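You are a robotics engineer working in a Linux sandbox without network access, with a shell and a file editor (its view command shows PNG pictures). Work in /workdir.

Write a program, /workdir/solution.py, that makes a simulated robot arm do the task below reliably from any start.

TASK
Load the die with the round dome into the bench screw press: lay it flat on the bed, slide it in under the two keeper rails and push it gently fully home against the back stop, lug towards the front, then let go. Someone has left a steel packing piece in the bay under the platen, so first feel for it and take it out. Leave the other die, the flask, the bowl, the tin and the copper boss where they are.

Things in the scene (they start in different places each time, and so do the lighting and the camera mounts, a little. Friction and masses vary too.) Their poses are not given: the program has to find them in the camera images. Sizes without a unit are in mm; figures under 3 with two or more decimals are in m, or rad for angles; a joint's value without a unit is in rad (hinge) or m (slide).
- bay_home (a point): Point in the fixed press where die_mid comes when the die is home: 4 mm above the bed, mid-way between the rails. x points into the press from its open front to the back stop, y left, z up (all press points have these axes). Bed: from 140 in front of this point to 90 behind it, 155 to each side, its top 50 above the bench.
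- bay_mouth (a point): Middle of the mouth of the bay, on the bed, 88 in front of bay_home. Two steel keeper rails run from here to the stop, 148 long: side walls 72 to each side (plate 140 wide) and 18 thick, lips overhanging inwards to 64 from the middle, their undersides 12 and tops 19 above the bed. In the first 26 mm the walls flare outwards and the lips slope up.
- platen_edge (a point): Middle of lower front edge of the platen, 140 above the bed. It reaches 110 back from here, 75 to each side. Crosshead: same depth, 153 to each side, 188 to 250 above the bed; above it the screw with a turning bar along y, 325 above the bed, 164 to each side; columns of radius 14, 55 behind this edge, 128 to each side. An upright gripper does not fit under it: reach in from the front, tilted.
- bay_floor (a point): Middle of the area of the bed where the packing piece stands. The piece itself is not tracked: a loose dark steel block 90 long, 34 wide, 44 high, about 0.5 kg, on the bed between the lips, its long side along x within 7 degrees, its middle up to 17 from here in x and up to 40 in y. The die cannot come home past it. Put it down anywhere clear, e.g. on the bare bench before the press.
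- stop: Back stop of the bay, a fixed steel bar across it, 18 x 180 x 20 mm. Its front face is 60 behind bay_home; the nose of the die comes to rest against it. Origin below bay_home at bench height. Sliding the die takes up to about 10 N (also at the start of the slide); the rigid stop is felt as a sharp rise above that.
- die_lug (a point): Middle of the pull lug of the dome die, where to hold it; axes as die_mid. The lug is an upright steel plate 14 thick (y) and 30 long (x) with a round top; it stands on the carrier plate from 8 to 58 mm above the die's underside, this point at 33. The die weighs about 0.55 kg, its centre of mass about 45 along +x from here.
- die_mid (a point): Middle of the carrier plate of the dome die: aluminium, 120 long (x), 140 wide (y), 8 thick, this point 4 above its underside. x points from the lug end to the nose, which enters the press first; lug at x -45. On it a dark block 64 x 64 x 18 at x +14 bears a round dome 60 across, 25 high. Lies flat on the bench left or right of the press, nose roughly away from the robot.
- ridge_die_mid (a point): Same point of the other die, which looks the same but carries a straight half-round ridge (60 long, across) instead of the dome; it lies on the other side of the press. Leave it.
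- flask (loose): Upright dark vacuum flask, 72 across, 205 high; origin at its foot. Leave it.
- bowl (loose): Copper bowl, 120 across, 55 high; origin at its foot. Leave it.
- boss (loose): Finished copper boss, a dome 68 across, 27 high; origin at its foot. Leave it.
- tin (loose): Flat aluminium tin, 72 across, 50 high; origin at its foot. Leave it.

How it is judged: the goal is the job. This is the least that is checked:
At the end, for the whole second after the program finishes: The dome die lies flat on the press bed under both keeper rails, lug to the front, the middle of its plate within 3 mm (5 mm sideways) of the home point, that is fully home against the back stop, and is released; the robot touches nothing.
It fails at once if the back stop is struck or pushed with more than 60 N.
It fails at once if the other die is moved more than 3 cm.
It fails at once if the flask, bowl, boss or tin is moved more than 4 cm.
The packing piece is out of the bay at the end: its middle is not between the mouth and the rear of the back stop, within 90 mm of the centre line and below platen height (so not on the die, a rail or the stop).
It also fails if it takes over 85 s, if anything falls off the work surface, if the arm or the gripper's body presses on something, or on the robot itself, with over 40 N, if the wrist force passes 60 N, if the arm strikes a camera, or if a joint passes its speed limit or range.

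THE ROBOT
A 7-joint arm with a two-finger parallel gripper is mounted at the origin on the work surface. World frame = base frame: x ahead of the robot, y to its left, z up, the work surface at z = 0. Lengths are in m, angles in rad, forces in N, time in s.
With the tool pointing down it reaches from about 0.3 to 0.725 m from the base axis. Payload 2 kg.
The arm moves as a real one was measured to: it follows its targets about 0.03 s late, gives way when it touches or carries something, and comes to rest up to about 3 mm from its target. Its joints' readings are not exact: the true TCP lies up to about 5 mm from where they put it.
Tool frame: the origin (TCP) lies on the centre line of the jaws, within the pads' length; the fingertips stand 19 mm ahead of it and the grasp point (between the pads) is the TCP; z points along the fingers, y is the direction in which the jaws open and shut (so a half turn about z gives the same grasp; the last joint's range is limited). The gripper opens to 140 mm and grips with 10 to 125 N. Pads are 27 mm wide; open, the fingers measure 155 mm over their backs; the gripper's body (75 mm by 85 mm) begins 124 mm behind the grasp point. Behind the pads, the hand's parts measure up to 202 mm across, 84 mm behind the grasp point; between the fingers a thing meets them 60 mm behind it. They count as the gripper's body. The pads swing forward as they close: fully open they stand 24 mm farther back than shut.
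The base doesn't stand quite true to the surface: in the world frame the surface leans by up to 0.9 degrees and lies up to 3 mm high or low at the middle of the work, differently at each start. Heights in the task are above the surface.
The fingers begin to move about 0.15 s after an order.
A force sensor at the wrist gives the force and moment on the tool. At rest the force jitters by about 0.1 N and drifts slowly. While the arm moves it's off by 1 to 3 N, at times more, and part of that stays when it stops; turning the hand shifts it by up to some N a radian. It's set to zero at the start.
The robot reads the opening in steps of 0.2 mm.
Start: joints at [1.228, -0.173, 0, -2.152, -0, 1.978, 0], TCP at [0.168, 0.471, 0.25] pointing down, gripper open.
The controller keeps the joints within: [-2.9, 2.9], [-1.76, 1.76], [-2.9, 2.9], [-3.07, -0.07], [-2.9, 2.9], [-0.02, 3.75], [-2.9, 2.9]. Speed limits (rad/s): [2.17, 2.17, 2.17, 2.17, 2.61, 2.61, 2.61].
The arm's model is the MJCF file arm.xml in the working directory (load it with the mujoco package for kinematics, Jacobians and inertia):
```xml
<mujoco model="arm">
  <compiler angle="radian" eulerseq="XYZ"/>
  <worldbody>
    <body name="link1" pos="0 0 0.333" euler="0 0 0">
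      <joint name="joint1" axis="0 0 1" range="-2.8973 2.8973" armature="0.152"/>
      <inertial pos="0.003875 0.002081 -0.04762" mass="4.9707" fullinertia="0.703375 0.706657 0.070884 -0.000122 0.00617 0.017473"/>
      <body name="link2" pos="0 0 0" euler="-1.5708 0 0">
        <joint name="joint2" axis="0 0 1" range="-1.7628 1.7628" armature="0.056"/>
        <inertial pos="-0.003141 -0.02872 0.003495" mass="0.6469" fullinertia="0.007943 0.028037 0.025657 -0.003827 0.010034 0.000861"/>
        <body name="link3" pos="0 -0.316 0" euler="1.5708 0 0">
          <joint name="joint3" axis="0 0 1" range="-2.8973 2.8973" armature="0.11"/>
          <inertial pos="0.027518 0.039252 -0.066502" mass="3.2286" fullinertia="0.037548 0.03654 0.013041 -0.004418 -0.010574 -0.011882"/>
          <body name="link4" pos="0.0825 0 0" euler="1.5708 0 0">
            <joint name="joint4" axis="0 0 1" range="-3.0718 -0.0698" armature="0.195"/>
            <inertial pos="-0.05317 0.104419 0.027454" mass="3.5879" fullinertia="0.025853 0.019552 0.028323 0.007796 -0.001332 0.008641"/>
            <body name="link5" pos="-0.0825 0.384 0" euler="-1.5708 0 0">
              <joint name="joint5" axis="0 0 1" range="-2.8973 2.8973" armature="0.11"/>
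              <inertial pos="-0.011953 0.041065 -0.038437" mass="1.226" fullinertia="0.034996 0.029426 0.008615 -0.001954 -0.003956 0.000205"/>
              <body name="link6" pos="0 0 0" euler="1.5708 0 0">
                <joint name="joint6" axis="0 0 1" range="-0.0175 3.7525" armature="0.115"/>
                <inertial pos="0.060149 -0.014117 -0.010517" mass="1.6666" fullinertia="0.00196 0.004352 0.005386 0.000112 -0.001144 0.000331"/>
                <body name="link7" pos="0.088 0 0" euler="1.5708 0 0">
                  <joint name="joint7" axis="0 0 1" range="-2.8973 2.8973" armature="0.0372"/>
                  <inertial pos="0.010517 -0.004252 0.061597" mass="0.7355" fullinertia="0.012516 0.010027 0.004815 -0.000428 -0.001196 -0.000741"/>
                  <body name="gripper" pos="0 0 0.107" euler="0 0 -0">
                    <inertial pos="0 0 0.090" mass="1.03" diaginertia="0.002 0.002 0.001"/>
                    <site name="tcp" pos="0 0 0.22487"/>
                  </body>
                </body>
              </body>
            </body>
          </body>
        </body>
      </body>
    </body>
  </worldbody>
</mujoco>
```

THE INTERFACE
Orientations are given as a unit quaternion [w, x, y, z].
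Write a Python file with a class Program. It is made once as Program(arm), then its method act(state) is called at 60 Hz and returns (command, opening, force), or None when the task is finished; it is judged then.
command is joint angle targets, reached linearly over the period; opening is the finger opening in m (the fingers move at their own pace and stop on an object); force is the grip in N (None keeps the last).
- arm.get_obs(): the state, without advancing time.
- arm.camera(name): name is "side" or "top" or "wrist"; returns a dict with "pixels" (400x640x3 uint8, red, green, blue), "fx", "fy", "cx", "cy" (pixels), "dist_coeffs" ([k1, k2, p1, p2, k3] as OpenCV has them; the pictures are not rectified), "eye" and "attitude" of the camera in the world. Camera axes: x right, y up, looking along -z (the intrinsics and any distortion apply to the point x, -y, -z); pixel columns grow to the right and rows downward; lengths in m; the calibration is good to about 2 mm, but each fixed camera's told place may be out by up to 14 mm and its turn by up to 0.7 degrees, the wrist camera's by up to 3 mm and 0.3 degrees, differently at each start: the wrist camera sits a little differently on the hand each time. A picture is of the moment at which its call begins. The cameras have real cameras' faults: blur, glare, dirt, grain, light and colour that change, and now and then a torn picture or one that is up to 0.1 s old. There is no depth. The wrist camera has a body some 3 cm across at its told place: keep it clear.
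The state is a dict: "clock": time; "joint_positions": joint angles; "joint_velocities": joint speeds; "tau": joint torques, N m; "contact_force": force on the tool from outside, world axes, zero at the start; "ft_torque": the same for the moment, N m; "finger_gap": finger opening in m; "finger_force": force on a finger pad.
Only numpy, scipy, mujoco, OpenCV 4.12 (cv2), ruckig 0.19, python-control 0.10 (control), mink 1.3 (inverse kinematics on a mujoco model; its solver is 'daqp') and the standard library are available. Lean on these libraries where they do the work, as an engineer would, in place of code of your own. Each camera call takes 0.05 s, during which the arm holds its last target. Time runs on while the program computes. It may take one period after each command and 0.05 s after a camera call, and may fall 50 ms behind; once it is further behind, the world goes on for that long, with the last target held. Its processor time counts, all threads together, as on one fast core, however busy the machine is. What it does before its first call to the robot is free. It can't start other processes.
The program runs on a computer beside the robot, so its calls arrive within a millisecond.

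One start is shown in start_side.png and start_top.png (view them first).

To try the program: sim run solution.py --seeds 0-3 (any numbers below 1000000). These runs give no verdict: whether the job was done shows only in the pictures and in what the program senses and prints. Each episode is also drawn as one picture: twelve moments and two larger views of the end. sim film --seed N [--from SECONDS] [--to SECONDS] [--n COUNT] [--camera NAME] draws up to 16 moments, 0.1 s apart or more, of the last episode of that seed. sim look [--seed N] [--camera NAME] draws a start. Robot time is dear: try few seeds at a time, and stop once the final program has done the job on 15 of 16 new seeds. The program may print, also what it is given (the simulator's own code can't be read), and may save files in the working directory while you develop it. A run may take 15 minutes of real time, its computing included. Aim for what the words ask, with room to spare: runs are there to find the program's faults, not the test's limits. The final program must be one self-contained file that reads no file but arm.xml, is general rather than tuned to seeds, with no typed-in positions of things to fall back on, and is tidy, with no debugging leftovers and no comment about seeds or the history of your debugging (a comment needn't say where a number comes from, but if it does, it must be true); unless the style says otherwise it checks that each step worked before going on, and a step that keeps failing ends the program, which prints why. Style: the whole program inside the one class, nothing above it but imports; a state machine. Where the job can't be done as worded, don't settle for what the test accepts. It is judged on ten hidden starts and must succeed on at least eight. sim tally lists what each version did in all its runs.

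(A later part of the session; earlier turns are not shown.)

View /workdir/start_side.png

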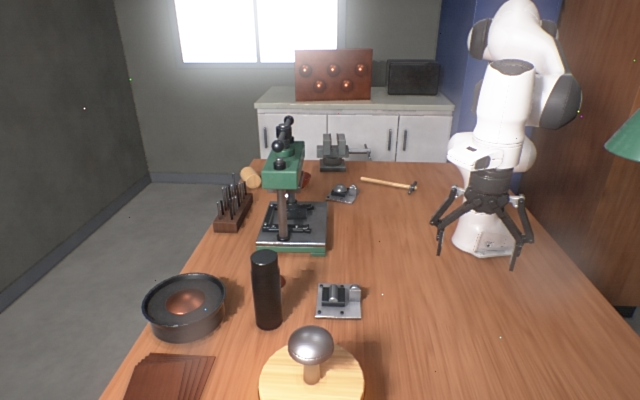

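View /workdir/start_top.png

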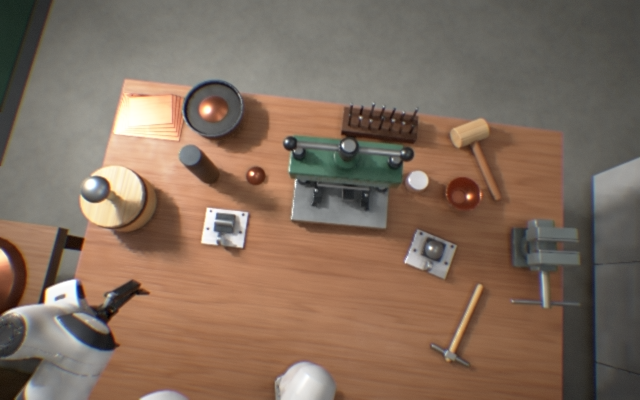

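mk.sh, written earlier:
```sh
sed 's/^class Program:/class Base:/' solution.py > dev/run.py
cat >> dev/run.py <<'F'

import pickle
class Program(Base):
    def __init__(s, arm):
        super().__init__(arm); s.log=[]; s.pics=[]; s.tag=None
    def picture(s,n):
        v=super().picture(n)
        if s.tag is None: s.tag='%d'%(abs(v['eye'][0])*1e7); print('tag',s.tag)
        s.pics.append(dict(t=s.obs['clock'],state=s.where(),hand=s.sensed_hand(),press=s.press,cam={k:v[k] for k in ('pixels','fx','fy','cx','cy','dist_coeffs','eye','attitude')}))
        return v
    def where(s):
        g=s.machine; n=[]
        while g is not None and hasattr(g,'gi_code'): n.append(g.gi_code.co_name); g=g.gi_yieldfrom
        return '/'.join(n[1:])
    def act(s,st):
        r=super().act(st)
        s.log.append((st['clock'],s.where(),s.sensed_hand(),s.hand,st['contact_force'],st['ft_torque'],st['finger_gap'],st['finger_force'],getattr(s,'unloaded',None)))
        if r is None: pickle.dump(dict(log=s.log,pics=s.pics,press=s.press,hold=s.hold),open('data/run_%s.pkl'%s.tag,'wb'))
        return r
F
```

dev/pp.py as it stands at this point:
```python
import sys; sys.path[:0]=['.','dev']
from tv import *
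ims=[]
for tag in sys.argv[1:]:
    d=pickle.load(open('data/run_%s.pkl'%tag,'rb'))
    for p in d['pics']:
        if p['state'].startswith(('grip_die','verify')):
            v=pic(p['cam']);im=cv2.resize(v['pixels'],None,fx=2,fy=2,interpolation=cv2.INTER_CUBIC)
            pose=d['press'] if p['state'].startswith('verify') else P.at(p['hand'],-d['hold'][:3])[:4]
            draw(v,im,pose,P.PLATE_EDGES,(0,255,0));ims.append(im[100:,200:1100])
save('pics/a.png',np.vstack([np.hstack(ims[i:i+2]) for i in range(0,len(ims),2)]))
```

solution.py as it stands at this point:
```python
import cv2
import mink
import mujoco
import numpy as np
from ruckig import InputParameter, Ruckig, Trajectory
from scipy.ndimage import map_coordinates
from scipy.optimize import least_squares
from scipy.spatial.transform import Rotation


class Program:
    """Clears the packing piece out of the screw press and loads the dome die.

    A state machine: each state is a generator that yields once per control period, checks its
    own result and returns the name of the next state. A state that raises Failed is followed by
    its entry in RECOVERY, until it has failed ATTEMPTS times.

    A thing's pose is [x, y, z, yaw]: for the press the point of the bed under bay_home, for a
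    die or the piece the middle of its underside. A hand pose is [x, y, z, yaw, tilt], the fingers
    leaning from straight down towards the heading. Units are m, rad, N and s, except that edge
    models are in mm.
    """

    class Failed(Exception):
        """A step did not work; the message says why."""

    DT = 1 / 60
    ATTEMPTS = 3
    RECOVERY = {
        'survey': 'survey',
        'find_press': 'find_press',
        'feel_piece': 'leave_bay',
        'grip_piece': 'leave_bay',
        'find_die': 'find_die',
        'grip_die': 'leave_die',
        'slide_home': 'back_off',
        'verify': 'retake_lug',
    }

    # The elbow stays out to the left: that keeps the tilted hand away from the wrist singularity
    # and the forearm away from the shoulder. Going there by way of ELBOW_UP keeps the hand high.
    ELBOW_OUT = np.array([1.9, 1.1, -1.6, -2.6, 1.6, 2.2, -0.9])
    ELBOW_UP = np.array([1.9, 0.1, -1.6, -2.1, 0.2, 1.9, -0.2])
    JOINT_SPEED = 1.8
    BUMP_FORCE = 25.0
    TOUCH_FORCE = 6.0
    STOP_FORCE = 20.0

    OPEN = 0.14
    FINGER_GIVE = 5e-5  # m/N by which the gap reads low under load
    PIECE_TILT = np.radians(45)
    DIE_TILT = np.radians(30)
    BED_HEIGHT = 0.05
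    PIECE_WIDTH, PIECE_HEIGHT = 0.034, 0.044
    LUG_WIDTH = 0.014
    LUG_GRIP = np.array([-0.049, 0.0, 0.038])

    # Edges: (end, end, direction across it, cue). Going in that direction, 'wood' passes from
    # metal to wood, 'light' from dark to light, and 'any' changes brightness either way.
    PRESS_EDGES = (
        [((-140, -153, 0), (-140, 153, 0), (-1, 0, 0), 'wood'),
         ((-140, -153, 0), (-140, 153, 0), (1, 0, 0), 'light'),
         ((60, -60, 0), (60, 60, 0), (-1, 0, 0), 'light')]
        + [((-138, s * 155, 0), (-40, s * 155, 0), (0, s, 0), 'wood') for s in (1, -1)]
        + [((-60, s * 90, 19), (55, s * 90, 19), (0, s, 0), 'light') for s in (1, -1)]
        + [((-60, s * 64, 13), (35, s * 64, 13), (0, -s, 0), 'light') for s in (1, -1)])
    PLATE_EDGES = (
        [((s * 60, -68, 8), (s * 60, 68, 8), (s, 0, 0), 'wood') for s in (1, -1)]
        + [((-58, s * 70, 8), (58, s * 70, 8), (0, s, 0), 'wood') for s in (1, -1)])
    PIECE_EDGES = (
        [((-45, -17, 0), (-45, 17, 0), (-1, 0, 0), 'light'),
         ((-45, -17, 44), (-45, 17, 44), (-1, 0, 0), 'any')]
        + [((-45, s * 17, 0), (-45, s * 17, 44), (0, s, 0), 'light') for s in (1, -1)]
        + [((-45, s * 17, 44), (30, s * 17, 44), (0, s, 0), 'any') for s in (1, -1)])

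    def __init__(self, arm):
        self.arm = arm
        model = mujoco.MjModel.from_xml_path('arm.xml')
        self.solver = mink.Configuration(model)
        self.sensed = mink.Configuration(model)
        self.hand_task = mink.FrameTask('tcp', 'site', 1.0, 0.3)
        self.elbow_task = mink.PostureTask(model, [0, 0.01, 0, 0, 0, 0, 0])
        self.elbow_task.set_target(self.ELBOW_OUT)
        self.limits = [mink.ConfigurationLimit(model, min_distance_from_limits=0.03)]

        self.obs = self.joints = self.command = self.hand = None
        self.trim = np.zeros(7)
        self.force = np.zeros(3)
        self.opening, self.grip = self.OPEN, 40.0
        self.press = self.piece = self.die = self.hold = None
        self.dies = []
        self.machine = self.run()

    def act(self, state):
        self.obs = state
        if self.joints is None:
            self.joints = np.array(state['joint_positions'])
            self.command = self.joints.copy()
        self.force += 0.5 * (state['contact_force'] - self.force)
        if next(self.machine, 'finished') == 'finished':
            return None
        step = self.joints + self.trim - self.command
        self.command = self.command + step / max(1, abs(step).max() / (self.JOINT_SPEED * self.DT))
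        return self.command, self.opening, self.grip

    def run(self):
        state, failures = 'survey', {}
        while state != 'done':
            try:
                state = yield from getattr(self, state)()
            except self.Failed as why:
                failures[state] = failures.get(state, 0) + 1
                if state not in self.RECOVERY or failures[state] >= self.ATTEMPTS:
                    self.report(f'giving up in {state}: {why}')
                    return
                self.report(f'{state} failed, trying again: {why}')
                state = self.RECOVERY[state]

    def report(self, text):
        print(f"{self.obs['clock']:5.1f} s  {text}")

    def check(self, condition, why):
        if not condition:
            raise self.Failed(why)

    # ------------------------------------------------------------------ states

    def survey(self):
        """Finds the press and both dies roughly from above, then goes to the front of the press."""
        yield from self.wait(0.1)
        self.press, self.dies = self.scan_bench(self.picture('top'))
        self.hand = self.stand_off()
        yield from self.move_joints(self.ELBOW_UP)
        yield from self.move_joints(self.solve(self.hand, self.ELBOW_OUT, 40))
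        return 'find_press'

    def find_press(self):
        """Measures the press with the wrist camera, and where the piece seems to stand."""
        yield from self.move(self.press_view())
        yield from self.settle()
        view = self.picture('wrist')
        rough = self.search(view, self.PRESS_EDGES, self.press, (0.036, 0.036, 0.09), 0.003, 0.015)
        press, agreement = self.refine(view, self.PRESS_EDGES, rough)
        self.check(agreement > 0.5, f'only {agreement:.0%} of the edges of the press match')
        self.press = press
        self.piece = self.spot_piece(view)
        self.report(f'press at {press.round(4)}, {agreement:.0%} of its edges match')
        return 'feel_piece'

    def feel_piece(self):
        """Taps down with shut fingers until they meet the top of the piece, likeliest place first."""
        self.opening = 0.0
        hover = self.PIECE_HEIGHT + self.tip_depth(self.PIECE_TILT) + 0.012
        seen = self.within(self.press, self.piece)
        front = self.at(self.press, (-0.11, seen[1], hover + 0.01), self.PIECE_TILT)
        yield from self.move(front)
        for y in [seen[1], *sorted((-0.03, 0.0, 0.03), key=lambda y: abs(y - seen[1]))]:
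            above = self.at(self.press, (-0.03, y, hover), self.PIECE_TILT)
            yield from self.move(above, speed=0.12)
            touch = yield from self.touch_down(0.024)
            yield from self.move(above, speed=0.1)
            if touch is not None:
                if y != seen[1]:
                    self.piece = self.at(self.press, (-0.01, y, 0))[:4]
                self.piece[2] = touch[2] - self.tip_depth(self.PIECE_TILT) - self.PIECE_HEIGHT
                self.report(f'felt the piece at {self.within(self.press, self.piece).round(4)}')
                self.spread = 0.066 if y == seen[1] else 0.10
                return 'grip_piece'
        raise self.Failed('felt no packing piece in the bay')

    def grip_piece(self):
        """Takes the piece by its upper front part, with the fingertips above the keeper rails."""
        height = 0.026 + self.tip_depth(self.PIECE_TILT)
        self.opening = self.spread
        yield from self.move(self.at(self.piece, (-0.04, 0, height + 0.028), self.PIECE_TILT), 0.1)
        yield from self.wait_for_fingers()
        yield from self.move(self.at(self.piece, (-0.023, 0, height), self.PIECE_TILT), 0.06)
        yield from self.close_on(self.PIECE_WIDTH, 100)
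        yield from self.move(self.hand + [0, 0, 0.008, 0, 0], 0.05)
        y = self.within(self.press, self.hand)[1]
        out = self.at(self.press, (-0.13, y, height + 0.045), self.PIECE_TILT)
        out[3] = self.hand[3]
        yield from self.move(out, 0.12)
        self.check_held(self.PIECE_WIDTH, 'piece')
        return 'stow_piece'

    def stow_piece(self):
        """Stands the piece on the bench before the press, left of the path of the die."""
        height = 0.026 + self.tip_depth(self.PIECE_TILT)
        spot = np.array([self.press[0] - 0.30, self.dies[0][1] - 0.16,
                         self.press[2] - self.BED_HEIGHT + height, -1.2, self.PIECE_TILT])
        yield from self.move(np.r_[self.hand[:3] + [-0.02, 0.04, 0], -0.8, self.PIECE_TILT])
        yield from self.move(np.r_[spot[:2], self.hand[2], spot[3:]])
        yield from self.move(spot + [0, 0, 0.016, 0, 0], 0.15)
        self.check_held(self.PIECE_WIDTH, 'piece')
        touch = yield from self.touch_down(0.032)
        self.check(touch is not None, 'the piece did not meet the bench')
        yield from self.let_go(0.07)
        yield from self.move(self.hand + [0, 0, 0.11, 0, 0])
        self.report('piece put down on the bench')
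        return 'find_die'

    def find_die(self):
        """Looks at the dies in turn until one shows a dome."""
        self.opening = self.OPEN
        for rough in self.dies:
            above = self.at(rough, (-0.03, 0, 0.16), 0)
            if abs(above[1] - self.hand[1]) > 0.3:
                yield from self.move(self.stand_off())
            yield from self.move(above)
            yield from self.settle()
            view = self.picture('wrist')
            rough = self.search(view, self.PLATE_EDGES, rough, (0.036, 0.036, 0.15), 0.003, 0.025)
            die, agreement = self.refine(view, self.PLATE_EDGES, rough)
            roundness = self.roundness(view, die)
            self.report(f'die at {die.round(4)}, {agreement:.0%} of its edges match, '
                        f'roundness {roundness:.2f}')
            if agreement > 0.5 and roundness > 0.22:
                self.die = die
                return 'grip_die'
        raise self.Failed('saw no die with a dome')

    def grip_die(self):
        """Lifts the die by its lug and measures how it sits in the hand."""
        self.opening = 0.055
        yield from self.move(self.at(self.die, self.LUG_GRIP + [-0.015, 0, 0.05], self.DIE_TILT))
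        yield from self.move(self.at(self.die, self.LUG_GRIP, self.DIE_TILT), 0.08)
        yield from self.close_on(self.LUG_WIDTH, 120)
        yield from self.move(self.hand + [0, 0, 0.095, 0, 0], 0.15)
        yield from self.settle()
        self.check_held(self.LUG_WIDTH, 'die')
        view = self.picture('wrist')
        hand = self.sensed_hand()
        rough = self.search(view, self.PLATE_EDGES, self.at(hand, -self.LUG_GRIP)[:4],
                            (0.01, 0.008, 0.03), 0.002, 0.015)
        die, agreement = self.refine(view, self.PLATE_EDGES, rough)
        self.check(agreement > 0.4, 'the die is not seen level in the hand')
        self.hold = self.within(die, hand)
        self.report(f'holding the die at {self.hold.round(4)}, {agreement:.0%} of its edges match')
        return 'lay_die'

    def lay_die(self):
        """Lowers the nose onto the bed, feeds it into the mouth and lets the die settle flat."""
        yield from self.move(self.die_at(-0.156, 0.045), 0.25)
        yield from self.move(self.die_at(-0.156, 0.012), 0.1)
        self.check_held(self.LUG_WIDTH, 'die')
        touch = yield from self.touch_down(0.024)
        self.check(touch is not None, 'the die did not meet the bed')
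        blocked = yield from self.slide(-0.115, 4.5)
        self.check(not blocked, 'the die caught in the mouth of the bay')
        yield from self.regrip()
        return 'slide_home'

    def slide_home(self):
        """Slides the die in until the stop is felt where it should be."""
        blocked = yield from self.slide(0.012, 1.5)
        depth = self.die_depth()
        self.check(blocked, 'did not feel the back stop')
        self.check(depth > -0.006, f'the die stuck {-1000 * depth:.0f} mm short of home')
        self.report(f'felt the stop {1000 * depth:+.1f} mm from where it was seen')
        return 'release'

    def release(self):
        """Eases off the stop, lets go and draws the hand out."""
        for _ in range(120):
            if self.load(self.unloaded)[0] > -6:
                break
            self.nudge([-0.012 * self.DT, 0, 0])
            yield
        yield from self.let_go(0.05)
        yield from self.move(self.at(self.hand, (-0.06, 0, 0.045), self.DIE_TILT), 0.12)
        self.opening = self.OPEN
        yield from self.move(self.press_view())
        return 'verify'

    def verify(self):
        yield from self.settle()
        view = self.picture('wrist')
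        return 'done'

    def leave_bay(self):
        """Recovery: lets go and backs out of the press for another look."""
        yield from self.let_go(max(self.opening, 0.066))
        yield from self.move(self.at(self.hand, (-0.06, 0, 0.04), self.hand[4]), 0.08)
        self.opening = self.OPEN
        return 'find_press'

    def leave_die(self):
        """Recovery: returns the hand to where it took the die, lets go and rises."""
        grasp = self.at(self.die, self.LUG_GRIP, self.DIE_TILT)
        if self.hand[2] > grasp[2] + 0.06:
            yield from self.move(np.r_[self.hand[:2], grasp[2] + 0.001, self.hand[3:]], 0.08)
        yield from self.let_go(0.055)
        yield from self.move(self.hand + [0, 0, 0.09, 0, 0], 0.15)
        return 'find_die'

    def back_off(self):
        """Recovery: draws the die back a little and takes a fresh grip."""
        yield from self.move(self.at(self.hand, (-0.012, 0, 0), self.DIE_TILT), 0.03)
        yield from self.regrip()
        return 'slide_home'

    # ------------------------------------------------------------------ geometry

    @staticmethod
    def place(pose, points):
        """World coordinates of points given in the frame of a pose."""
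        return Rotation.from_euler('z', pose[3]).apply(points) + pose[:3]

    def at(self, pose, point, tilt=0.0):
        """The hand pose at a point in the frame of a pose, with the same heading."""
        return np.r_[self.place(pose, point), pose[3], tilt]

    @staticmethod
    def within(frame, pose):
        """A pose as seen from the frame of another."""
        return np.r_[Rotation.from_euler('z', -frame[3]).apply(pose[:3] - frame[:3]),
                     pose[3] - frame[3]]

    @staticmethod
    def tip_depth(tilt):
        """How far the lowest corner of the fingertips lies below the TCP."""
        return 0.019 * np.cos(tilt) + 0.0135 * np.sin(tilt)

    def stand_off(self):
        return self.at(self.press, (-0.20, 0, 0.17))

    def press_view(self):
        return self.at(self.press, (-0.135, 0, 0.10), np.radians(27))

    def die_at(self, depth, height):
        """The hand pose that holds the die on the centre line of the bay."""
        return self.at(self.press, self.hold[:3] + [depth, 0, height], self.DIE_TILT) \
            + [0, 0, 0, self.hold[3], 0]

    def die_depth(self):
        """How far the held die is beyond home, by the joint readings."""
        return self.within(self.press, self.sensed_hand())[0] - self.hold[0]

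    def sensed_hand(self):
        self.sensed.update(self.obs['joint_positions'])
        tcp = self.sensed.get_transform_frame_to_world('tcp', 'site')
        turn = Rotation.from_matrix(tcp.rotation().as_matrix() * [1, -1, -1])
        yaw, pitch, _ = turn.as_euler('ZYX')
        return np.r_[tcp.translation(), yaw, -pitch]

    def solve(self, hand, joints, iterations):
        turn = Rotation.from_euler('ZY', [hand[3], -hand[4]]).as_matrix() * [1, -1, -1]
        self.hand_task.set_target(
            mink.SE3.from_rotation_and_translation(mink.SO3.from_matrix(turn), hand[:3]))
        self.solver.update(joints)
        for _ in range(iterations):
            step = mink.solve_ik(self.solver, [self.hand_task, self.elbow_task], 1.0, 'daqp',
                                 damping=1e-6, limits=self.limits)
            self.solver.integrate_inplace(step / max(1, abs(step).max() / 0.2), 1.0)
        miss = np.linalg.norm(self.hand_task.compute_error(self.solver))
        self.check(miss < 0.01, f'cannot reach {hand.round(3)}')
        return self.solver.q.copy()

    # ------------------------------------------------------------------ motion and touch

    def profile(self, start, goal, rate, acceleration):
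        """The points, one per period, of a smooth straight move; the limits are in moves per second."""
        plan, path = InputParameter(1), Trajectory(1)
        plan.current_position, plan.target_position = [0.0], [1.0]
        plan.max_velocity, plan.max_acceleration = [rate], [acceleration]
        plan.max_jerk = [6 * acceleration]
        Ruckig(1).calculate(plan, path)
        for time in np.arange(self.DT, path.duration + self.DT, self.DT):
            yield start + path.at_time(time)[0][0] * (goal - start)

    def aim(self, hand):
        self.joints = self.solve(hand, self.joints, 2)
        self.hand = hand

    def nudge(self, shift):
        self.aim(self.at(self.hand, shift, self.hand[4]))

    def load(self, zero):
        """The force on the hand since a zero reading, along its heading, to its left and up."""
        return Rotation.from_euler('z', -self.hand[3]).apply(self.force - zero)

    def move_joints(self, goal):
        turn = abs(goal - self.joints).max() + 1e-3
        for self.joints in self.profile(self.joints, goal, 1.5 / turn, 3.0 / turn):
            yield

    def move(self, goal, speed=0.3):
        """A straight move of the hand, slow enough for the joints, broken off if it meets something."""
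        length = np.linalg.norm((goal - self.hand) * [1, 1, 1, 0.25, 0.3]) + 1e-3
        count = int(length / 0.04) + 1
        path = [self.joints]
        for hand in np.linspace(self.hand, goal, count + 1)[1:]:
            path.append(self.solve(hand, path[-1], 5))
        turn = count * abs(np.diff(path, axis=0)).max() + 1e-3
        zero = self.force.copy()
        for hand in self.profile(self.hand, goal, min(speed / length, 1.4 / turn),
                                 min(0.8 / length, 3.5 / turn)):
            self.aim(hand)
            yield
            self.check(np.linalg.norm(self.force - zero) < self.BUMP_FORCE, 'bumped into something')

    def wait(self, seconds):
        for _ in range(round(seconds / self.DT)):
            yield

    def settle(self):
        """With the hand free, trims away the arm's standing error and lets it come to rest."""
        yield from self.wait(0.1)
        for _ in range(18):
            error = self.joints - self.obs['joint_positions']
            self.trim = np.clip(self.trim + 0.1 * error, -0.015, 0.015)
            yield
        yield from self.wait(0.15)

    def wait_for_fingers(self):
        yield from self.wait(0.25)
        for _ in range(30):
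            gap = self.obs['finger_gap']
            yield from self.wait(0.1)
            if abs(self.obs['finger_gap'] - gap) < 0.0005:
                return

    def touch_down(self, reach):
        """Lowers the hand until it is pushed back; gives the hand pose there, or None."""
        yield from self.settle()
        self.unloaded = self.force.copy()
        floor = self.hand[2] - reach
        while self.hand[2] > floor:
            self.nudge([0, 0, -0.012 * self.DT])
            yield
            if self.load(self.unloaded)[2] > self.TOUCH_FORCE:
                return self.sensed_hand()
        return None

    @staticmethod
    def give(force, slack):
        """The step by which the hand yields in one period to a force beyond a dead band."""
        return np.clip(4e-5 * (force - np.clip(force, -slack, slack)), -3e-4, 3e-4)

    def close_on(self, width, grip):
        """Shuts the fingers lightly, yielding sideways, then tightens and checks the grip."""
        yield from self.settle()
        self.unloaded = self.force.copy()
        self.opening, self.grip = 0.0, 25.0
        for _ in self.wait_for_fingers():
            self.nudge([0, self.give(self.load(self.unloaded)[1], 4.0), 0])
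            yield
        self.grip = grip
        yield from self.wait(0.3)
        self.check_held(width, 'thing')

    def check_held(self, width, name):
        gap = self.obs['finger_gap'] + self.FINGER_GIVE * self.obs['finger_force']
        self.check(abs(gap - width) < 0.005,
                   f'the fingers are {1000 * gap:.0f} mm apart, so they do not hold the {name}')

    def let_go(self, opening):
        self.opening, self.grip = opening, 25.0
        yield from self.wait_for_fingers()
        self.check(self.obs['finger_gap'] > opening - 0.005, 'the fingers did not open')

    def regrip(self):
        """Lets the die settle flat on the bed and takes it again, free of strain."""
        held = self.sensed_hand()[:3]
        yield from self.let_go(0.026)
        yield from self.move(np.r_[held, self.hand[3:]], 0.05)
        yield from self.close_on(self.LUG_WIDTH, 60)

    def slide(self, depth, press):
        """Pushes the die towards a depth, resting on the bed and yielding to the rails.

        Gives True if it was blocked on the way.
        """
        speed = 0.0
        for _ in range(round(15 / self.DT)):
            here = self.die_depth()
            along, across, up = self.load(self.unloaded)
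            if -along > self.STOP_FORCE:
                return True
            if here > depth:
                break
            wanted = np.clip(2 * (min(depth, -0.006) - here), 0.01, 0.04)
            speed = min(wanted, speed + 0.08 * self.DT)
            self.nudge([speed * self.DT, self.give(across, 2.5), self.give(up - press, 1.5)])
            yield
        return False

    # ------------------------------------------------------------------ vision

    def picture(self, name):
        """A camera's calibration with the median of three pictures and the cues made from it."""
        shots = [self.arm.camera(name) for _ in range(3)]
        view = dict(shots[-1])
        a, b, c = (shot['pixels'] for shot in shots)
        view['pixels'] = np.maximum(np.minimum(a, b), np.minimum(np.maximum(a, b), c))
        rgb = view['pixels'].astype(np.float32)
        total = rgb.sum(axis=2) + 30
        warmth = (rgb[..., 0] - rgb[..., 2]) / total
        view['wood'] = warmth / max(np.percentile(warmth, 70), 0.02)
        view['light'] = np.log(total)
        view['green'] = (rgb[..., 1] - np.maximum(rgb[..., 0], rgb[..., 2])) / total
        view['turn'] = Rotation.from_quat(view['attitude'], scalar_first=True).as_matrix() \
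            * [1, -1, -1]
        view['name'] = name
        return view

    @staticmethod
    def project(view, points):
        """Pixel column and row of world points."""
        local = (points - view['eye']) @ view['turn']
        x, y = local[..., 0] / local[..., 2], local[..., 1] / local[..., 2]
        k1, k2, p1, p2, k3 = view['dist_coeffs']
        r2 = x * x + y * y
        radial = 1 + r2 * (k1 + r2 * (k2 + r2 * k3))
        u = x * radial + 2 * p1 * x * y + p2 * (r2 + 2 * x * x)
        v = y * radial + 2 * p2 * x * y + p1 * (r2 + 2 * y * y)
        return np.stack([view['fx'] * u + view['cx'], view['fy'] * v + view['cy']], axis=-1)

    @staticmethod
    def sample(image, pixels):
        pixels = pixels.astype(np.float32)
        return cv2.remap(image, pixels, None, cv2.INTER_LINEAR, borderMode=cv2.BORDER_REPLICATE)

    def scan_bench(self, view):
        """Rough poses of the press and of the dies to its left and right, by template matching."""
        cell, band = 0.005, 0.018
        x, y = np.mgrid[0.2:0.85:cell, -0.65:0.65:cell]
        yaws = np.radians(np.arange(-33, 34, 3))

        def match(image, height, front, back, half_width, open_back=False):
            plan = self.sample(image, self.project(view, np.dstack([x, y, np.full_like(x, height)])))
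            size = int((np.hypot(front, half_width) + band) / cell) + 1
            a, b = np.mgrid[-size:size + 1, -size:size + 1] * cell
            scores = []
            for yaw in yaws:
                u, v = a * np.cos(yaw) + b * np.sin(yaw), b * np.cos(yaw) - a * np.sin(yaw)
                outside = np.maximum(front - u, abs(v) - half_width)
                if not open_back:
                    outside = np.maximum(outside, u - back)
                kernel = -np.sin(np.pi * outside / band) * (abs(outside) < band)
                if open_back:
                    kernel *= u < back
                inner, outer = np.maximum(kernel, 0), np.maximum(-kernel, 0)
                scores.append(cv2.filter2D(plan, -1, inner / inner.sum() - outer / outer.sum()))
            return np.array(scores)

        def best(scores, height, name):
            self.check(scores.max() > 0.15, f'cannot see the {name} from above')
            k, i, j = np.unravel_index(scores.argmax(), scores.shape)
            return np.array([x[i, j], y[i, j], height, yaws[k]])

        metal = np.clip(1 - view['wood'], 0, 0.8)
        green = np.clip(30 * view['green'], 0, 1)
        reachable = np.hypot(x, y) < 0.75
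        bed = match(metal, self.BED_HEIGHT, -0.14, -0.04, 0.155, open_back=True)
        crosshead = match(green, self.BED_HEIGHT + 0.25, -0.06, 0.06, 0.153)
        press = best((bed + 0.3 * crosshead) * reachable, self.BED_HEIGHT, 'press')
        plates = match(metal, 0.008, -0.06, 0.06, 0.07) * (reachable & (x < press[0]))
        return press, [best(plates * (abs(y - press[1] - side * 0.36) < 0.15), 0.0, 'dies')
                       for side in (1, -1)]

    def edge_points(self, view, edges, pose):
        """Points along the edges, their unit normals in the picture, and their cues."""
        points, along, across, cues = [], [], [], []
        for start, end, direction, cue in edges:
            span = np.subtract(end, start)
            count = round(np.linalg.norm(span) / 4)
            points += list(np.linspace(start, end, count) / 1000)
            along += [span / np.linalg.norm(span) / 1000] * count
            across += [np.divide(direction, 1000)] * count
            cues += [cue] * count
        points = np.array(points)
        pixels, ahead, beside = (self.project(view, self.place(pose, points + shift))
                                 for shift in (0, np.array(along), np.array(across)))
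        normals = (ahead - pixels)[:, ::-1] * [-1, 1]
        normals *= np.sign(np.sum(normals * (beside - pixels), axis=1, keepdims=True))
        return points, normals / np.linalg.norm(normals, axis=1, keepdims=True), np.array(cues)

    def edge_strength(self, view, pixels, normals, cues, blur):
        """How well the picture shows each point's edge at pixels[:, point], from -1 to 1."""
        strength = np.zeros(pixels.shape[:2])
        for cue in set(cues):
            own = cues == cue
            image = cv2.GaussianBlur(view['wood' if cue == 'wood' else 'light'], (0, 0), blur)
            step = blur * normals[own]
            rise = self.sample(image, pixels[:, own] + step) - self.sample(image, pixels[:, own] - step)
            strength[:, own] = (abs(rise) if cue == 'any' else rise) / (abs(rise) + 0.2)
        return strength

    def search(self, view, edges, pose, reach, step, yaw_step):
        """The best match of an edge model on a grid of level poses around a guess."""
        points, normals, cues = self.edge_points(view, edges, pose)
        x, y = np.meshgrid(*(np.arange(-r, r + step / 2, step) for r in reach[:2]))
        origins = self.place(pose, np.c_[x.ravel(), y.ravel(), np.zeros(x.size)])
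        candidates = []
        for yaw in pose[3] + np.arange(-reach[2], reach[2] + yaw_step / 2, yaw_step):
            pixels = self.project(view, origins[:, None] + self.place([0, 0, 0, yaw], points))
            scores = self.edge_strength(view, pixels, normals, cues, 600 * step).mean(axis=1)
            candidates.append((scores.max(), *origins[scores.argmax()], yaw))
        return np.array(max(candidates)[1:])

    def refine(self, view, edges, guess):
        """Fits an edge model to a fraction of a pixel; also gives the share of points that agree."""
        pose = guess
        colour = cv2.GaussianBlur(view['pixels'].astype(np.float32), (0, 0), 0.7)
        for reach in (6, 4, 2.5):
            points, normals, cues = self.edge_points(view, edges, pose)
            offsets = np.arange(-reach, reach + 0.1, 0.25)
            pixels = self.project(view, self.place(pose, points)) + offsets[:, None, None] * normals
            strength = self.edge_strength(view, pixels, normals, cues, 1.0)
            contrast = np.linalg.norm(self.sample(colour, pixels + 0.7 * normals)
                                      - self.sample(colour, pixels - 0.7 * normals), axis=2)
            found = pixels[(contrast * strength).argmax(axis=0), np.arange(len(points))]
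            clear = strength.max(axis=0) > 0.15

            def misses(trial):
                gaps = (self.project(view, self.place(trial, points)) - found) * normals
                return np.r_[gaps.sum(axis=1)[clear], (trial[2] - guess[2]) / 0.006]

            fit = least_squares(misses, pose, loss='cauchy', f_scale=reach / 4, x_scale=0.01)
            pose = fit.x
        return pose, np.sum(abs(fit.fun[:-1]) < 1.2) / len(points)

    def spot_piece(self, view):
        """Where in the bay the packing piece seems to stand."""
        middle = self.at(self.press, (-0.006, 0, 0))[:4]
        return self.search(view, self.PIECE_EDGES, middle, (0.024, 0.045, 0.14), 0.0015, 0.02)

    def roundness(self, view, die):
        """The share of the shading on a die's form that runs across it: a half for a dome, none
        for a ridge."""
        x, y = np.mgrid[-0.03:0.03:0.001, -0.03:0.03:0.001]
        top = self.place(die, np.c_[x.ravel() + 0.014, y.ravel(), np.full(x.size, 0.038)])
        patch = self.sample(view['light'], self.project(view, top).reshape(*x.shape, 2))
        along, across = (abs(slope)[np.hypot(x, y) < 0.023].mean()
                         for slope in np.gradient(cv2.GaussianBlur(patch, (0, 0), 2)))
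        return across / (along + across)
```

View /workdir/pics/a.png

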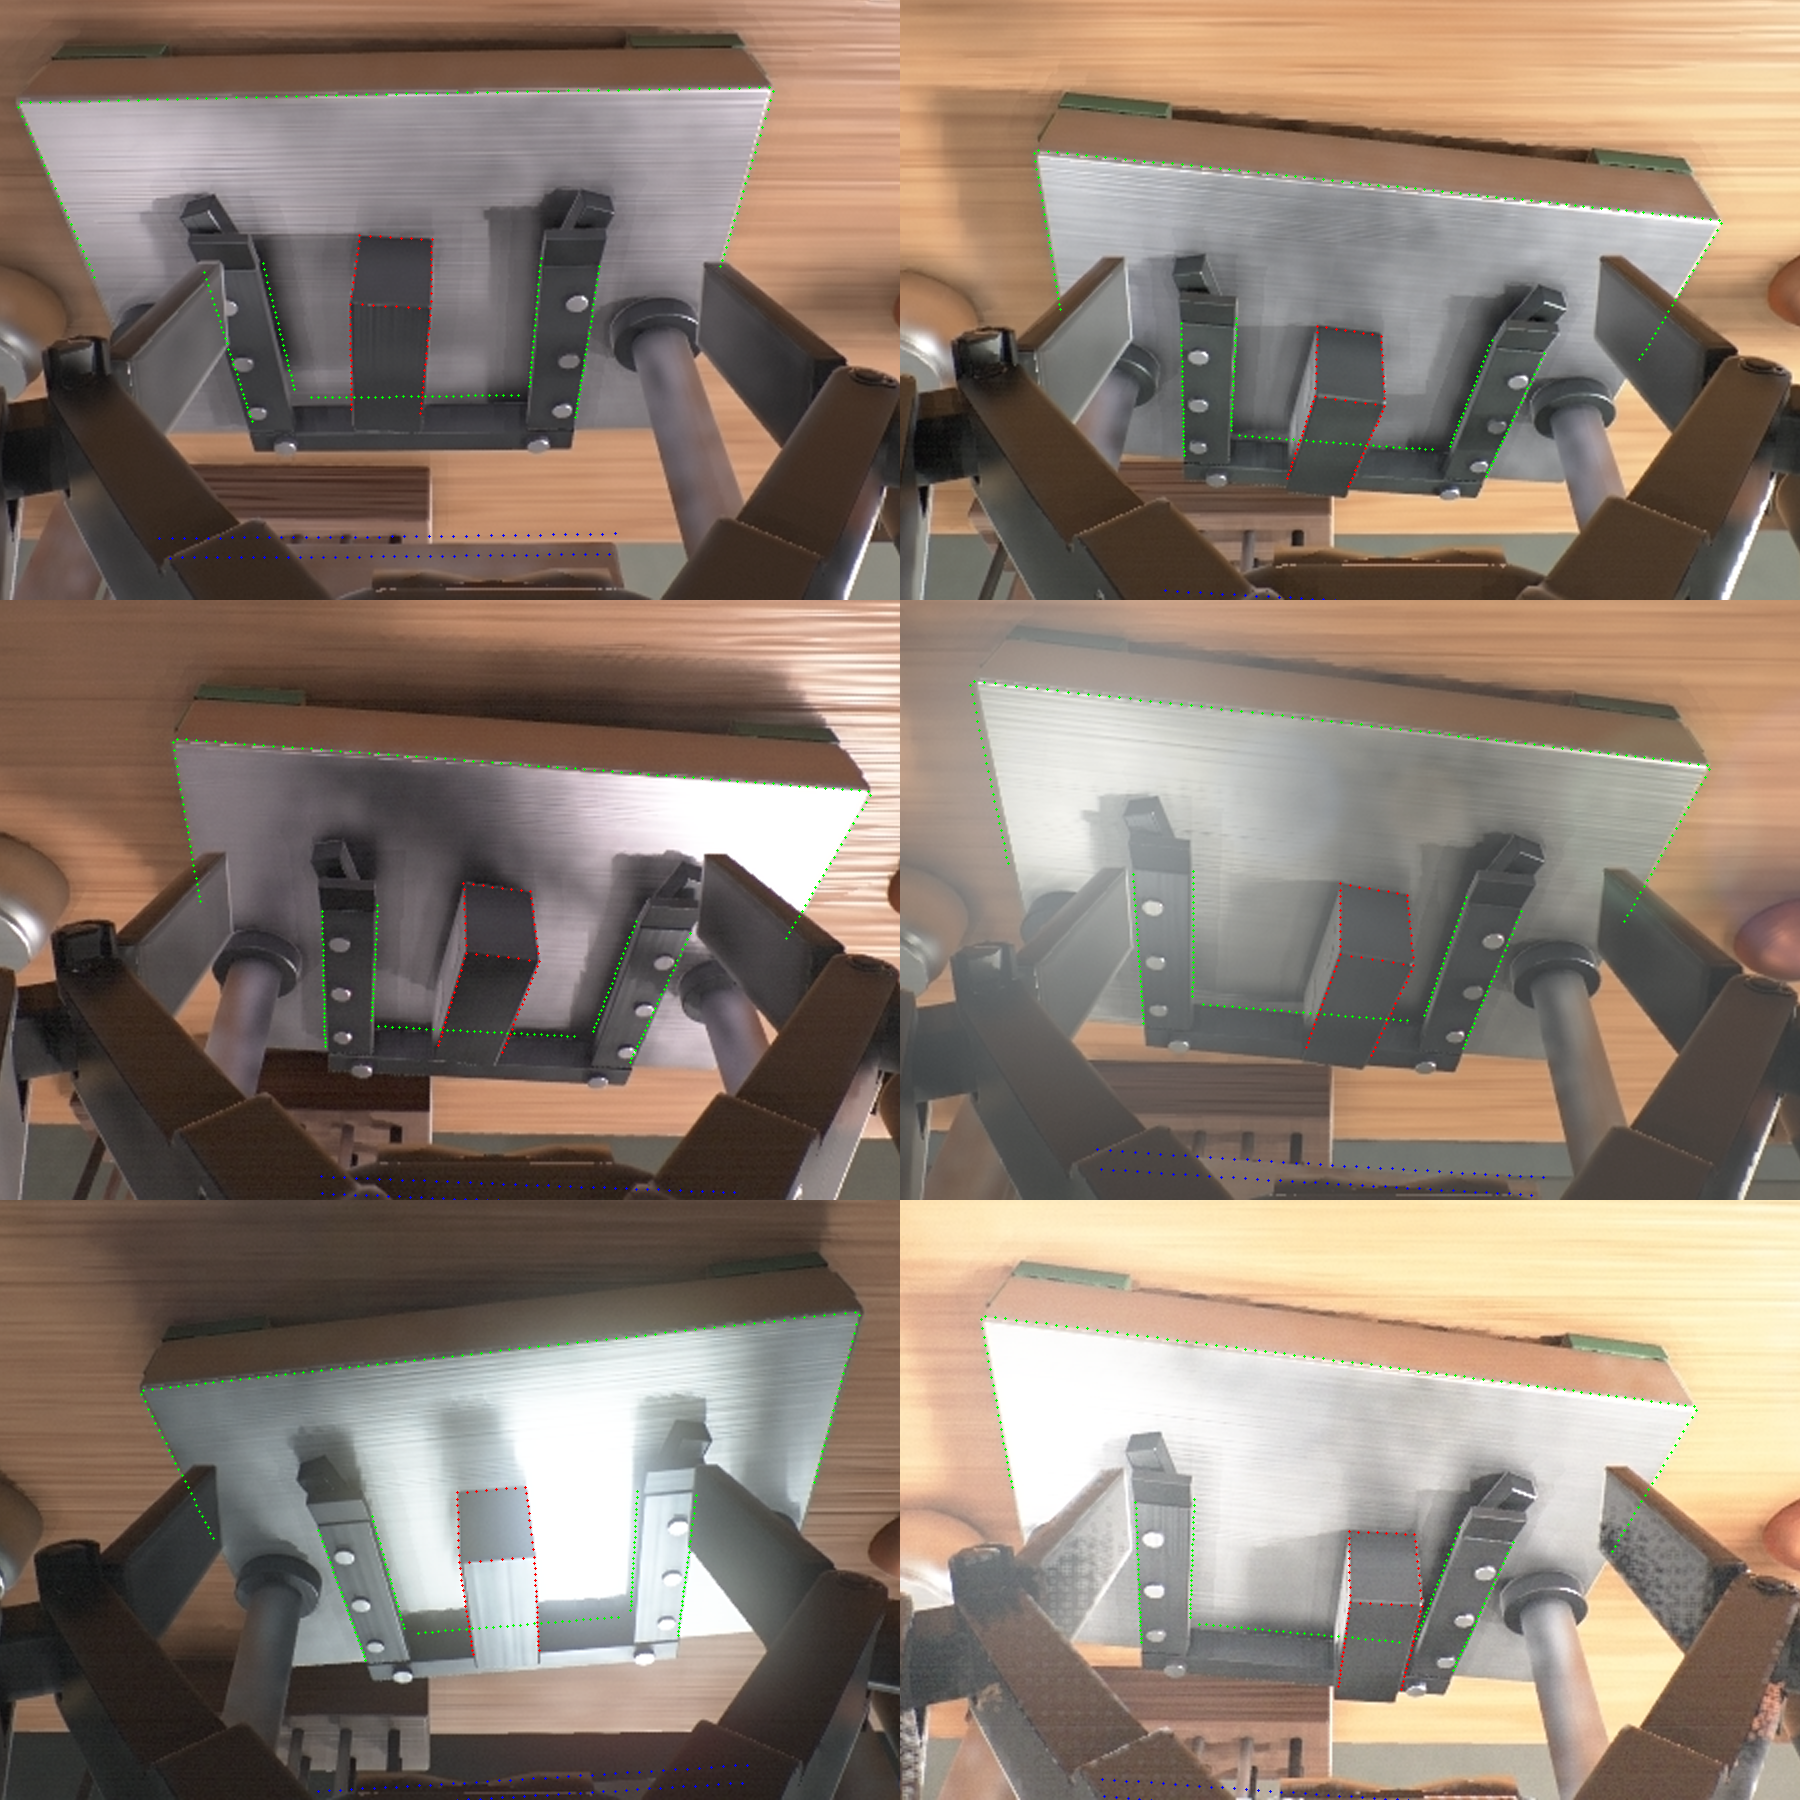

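```bash
cd /workdir; sed -i "s/for p in d\['pics'\]:/for i,p in enumerate(d['pics'][-2:]):/; s/if p\['state'\].startswith(('grip_die','verify')):/if 1:/; s/p\['state'\].startswith('verify')/i/" dev/pp.py; python dev/pp.py 3169992
```

View /workdir/pics/a.png

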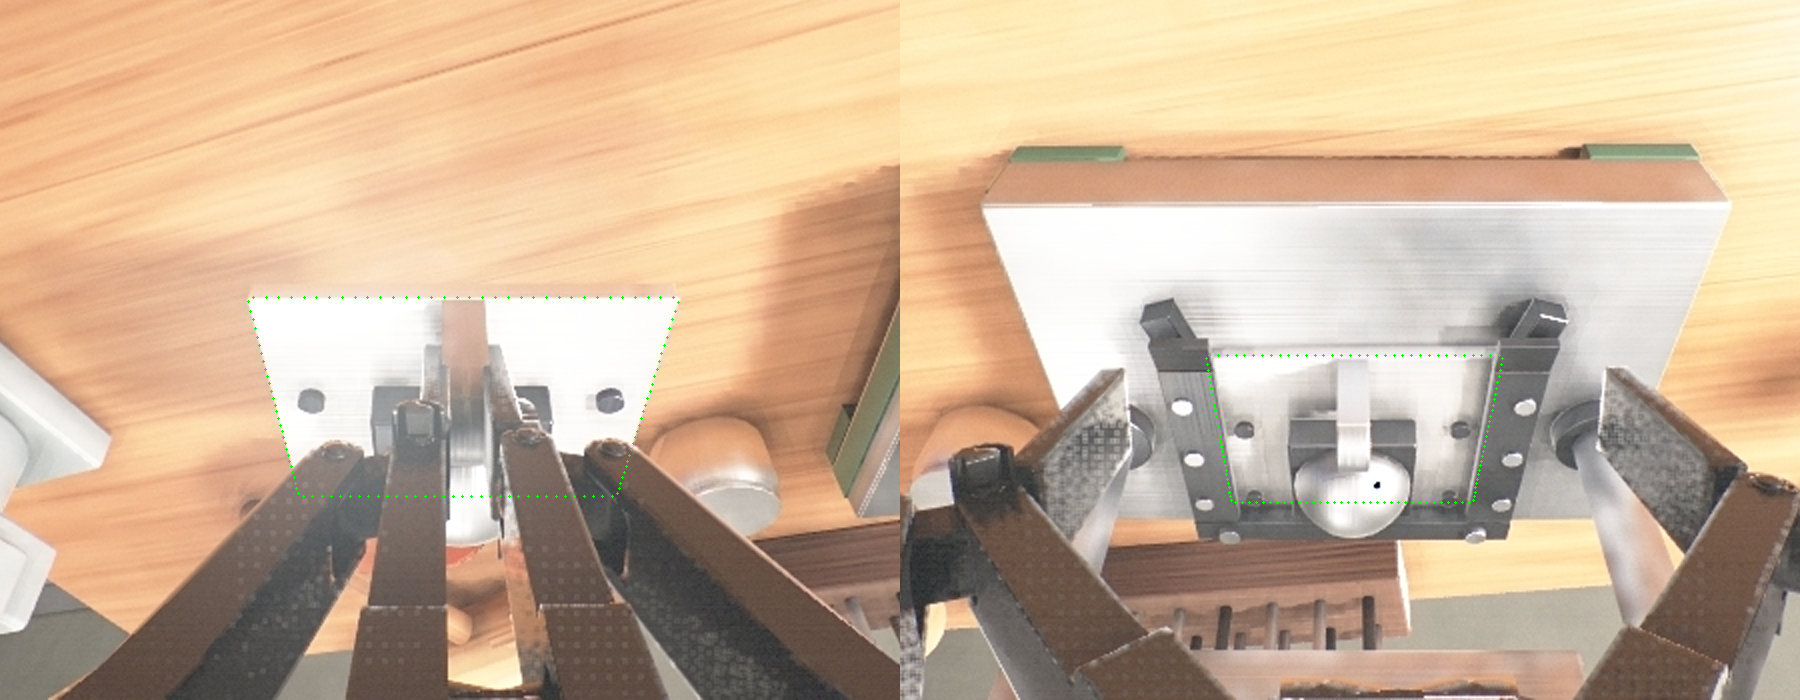

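```bash
cd /workdir; python - <<'E'
s=open('solution.py').read()
def rep(a,b):
    global s
    assert a in s,a
    s=s.replace(a,b)
def between(a,b,new):
    global s
    i=s.index(a);j=s.index(b,i);s=s[:i]+new+s[j:]
rep("""        'slide_home': 'back_off',
        'verify': 'retake_lug',
""","""        'lay_die': 'leave_mouth',
        'seat_die': 'seat_die',
        'slide_home': 'back_off',
        'verify': 'retake_lug',
""")
rep("STOP_FORCE = 20.0","STOP_FORCE = 17.0")
rep("""    PIECE_EDGES = (""","""    BLOCK_EDGES = (
        [((-18, s * 10, 8), (-18, s * 32, 8), (-1, 0, 0), 'light') for s in (1, -1)]
        + [((-18, s * 32, 8), (-18, s * 32, 26), (0, s, 0), 'light') for s in (1, -1)]
        + [((-60, -58, 8), (-60, 58, 8), (-1, 0, 0), 'any')])
    PIECE_EDGES = (""")
rep("""        self.force = np.zeros(3)
""","""        self.force = np.zeros(3)
        self.unloaded = np.zeros(3)
""")
rep("(0.036, 0.036, 0.09)","(0.042, 0.042, 0.09)")
rep("(-0.03, y, hover)","(-0.022, y, hover)")
rep("(-0.01, y, 0))[:4]","(0, y, 0))[:4]")
rep("                self.spread = 0.066 if y == seen[1] else 0.10\n","")
rep("self.opening = self.spread","self.opening = 0.085")
rep("max(self.opening, 0.066)","0.085")
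rep("self.close_on(self.PIECE_WIDTH, 100)","self.close_on('piece', 100)")
rep("self.close_on(self.LUG_WIDTH, 120)","self.close_on('lug', 120)")
s=s.replace("self.check_held(self.PIECE_WIDTH, 'piece')","self.check_held('piece')").replace("self.check_held(self.LUG_WIDTH, 'die')","self.check_held('lug')")
rep("def close_on(self, width, grip)","def close_on(self, name, grip)");rep("self.check_held(width, 'thing')","self.check_held(name)")
rep("def check_held(self, width, name)","def check_held(self, name)");rep("abs(gap - width) < 0.005","abs(gap - self.WIDTH[name]) < 0.005")
rep("""    PIECE_WIDTH, PIECE_HEIGHT = 0.034, 0.044
    LUG_WIDTH = 0.014
""","""    PIECE_HEIGHT = 0.044
    TIP_CLEARANCE = 0.026  # of the fingertips above the bed when holding the piece; rails are 19 mm
    WIDTH = {'piece': 0.034, 'lug': 0.014}
""")
s=s.replace("height = 0.026 +","height = self.TIP_CLEARANCE +")
between("    def find_die(","        yield from self.move(self.at(self.die, self.LUG_GRIP, self.DIE_TILT), 0.08)",'''    def find_die(self):
        """Looks at the dies in turn until one plainly shows a dome; else takes the rounder."""
        self.opening = self.OPEN
        best = 0.0
        for rough in self.dies:
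            yield from self.travel(self.at(rough, (-0.03, 0, 0.16)))
            yield from self.settle()
            view = self.picture('wrist')
            rough = self.search(view, self.PLATE_EDGES, rough, (0.042, 0.042, 0.15), 0.003, 0.025)
            die, agreement = self.refine(view, self.PLATE_EDGES, rough)
            roundness = self.roundness(view, die)
            self.report(f'die at {die.round(4)}, {agreement:.0%} of its edges match, '
                        f'roundness {roundness:.2f}')
            if agreement > 0.5 and roundness > best:
                best, self.die = roundness, die
            if best > 0.38:
                break
        self.check(best > 0.27, 'saw no die with a dome')
        return 'grip_die'

    def grip_die(self):
        """Lifts the die by its lug and measures how it sits in the hand."""
        self.opening = 0.055
        yield from self.travel(self.at(self.die, self.LUG_GRIP + [-0.015, 0, 0.05], self.DIE_TILT))
''')
between("    def lay_die(","    def leave_bay(",'''    def lay_die(self):
        """Lowers the nose onto the bed and feeds it in until the bed can carry the die."""
        yield from self.move(self.die_at(-0.156, 0.045), 0.25)
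        yield from self.move(self.die_at(-0.156, 0.012), 0.1)
        self.check_held('lug')
        touch = yield from self.touch_down(0.026)
        self.check(touch is not None, 'the die did not meet the bed')
        blocked = yield from self.slide(-0.113, 4.5)
        self.check(not blocked, 'the die caught in the mouth of the bay')
        return 'seat_die'

    def seat_die(self):
        """Lets the die settle flat on the bed and takes it again, free of strain."""
        held = self.sensed_hand()[:3]
        yield from self.let_go(0.026)
        yield from self.move(np.r_[held, self.hand[3:]], 0.05)
        yield from self.close_on('lug', 60)
        return 'slide_home'

    def slide_home(self):
        """Slides the die in until the stop is felt where it should be."""
        blocked = yield from self.slide(0.012, 2.5)
        depth = self.die_depth()
        self.check(blocked, 'did not feel the back stop')
        self.check(depth > -0.006, f'the die stuck {-1000 * depth:.0f} mm short of home')
        self.report(f'felt the stop {1000 * depth:+.1f} mm from where it was seen')
        return 'release'

    def release(self):
        """Eases off the stop while still pushing a little, lets go and draws the hand out."""
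        for _ in range(120):
            if self.load(self.unloaded)[0] > -6:
                break
            self.nudge([-0.012 * self.DT, 0, 0])
            yield
        yield from self.let_go(0.05)
        yield from self.move(self.at(self.hand, (-0.06, 0, 0.045), self.DIE_TILT), 0.12)
        self.opening = self.OPEN
        yield from self.move(self.press_view())
        return 'verify'

    def verify(self):
        """Looks whether the die has stayed at home."""
        yield from self.settle()
        view = self.picture('wrist')
        self.die = self.search(view, self.BLOCK_EDGES, self.press, (0.02, 0.005, 0.02), 0.001, 0.01)
        x, y = 1000 * self.within(self.press, self.die)[:2]
        self.check(x > -4.5, f'the die is seen {-x:.0f} mm short of home')
        self.report(f'done: the die is released, seen {x:+.0f} mm along and {y:+.0f} mm across from home')
        return 'done'

''')
between("    def back_off(","    # ------------------------------------------------------------------ geometry",'''    def leave_mouth(self):
        """Recovery: draws the die level out from under the lips."""
        self.check_held('lug')
        yield from self.move(self.at(self.hand, (-0.156 - self.die_depth(), 0, 0), self.DIE_TILT), 0.05)
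        return 'lay_die'

    def back_off(self):
        """Recovery: takes the push off a stuck die and draws it back a little."""
        back = np.clip(self.die_depth() + 0.113, 0, 0.015)
        held = np.r_[self.sensed_hand()[:3], self.hand[3:]]
        yield from self.move(held, 0.03)
        yield from self.move(self.at(held, (-back, 0, 0), self.DIE_TILT), 0.03)
        return 'seat_die'

    def retake_lug(self):
        """Recovery: takes the lug again to push the die home once more."""
        self.opening = 0.05
        grasp = self.die_at(self.within(self.press, self.die)[0], 0)
        yield from self.move(self.at(grasp, (-0.05, 0, 0.04), self.DIE_TILT))
        yield from self.move(grasp, 0.08)
        yield from self.close_on('lug', 60)
        return 'slide_home'

''')
rep("""    def wait(self, seconds)""",'''    def travel(self, goal):
        """A move that goes round the front of the press if the goal is on its other side."""
        if abs(goal[1] - self.hand[1]) > 0.35:
            yield from self.move(self.stand_off())
        yield from self.move(goal)

    def wait(self, seconds)''')
between("    def regrip(","    # ------------------------------------------------------------------ vision",'''    def slide(self, depth, weight):
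        """Pushes the die to a depth, leaning on the bed with a weight and yielding to the rails.

        Gives True if it was blocked on the way. Near the stop the height is kept, as friction
        on the stop would otherwise lift the lug end.
        """
        speed = 0.0
        for _ in range(round(12 / self.DT)):
            here = self.die_depth()
            along, across, up = self.load(self.unloaded)
            if -along > self.STOP_FORCE:
                return True
            if here > depth:
                return False
            wanted = np.clip(2 * (min(depth, -0.004) - here), 0.01, 0.04)
            speed = min(wanted, speed + 0.08 * self.DT)
            rise = self.give(up - weight, 1.5) if here < -0.008 else 0.0
            self.nudge([speed * self.DT, self.give(across, 2.5), rise])
            yield
        raise self.Failed('the die does not advance')

''')
open('solution.py','w').write(s)
E
sh dev/mk.sh; sim run dev/run.py --seeds 1-4
```

```text
seed 1: ran (48.65 s, 0.77 s of it while the program computed)
  peaks (forces smoothed over 0.04 s; joint_speed as a share of its limit): {'wrist_N': 20.34, 'joint_speed': 0.71}
  printed:
    tag 3052623
      5.5 s  press at [0.6631 0.0329 0.0502 0.1325], 78% of its edges match
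     10.6 s  felt the piece at [-0.012 -0.006 -0.001 -0.02 ]
     23.7 s  piece put down on the bench
     26.3 s  die at [0.4784 0.309  0.0007 0.0188], 98% of its edges match, roundness 0.59
     31.5 s  holding the die at [-0.0485  0.0014  0.0371 -0.0079], 44% of its edges match
     44.1 s  felt the stop -2.4 mm from where it was seen
     47.2 s  done: the die is released, seen -1 mm along and -2 mm across from home
seed 2: ran (53.04 s, 0.99 s of it while the program computed)
  peaks (forces smoothed over 0.04 s; joint_speed as a share of its limit): {'wrist_N': 21.46, 'joint_speed': 0.71}
  printed:
    tag 3042830
      5.4 s  press at [ 0.6483 -0.018   0.0512 -0.1327], 71% of its edges match
     10.8 s  felt the piece at [-0.0015  0.018  -0.0009 -0.1   ]
     23.5 s  piece put down on the bench
     26.2 s  die at [0.4618 0.3505 0.0033 0.0694], 96% of its edges match, roundness 0.16
     30.4 s  die at [ 0.4696 -0.3316 -0.0042 -0.2193], 97% of its edges match, roundness 0.46
     35.6 s  holding the die at [-0.0491 -0.002   0.0373  0.007 ], 62% of its edges match
     48.5 s  felt the stop -1.4 mm from where it was seen
     51.6 s  done: the die is released, seen +0 mm along and +1 mm across from home
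seed 3: ran (54.17 s, 1.03 s of it while the program computed)
  peaks (forces smoothed over 0.04 s; joint_speed as a share of its limit): {'wrist_N': 22.2, 'joint_speed': 0.71}
  printed:
    tag 3005105
      5.5 s  press at [ 0.6356 -0.0233  0.0501  0.0229], 66% of its edges match
     10.8 s  felt the piece at [-0.0195 -0.006  -0.001  -0.1   ]
     24.4 s  piece put down on the bench
     27.4 s  die at [0.4873 0.3162 0.001  0.2672], 98% of its edges match, roundness 0.06
     31.4 s  die at [ 0.467  -0.3372 -0.0025  0.0048], 97% of its edges match, roundness 0.44
     36.6 s  holding the die at [-0.0478 -0.0008  0.0394  0.    ], 62% of its edges match
     49.6 s  felt the stop -1.5 mm from where it was seen
     52.7 s  done: the die is released, seen +0 mm along and -1 mm across from home
seed 4: ran (47.84 s, 0.91 s of it while the program computed)
  peaks (forces smoothed over 0.04 s; joint_speed as a share of its limit): {'wrist_N': 20.14, 'joint_speed': 0.71}
  printed:
    tag 3033211
      5.3 s  press at [ 0.6823 -0.0007  0.0506 -0.1195], 67% of its edges match
     10.4 s  felt the piece at [-0.0015 -0.0105  0.0022 -0.08  ]
     22.9 s  piece put down on the bench
     25.4 s  die at [ 0.4956  0.3423  0.0007 -0.0153], 97% of its edges match, roundness 0.47
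     30.6 s  holding the die at [-0.0493 -0.0005  0.0373 -0.0026], 59% of its edges match
     43.3 s  felt the stop -2.4 mm from where it was seen
     46.4 s  done: the die is released, seen +1 mm along and -2 mm across from home
seed 1 drawn, picture: /workdir/pics/film_20_1.png
seed 2 drawn, picture: /workdir/pics/film_20_2.png
seed 3 drawn, picture: /workdir/pics/film_20_3.png
seed 4 drawn, picture: /workdir/pics/film_20_4.png
4 run
```

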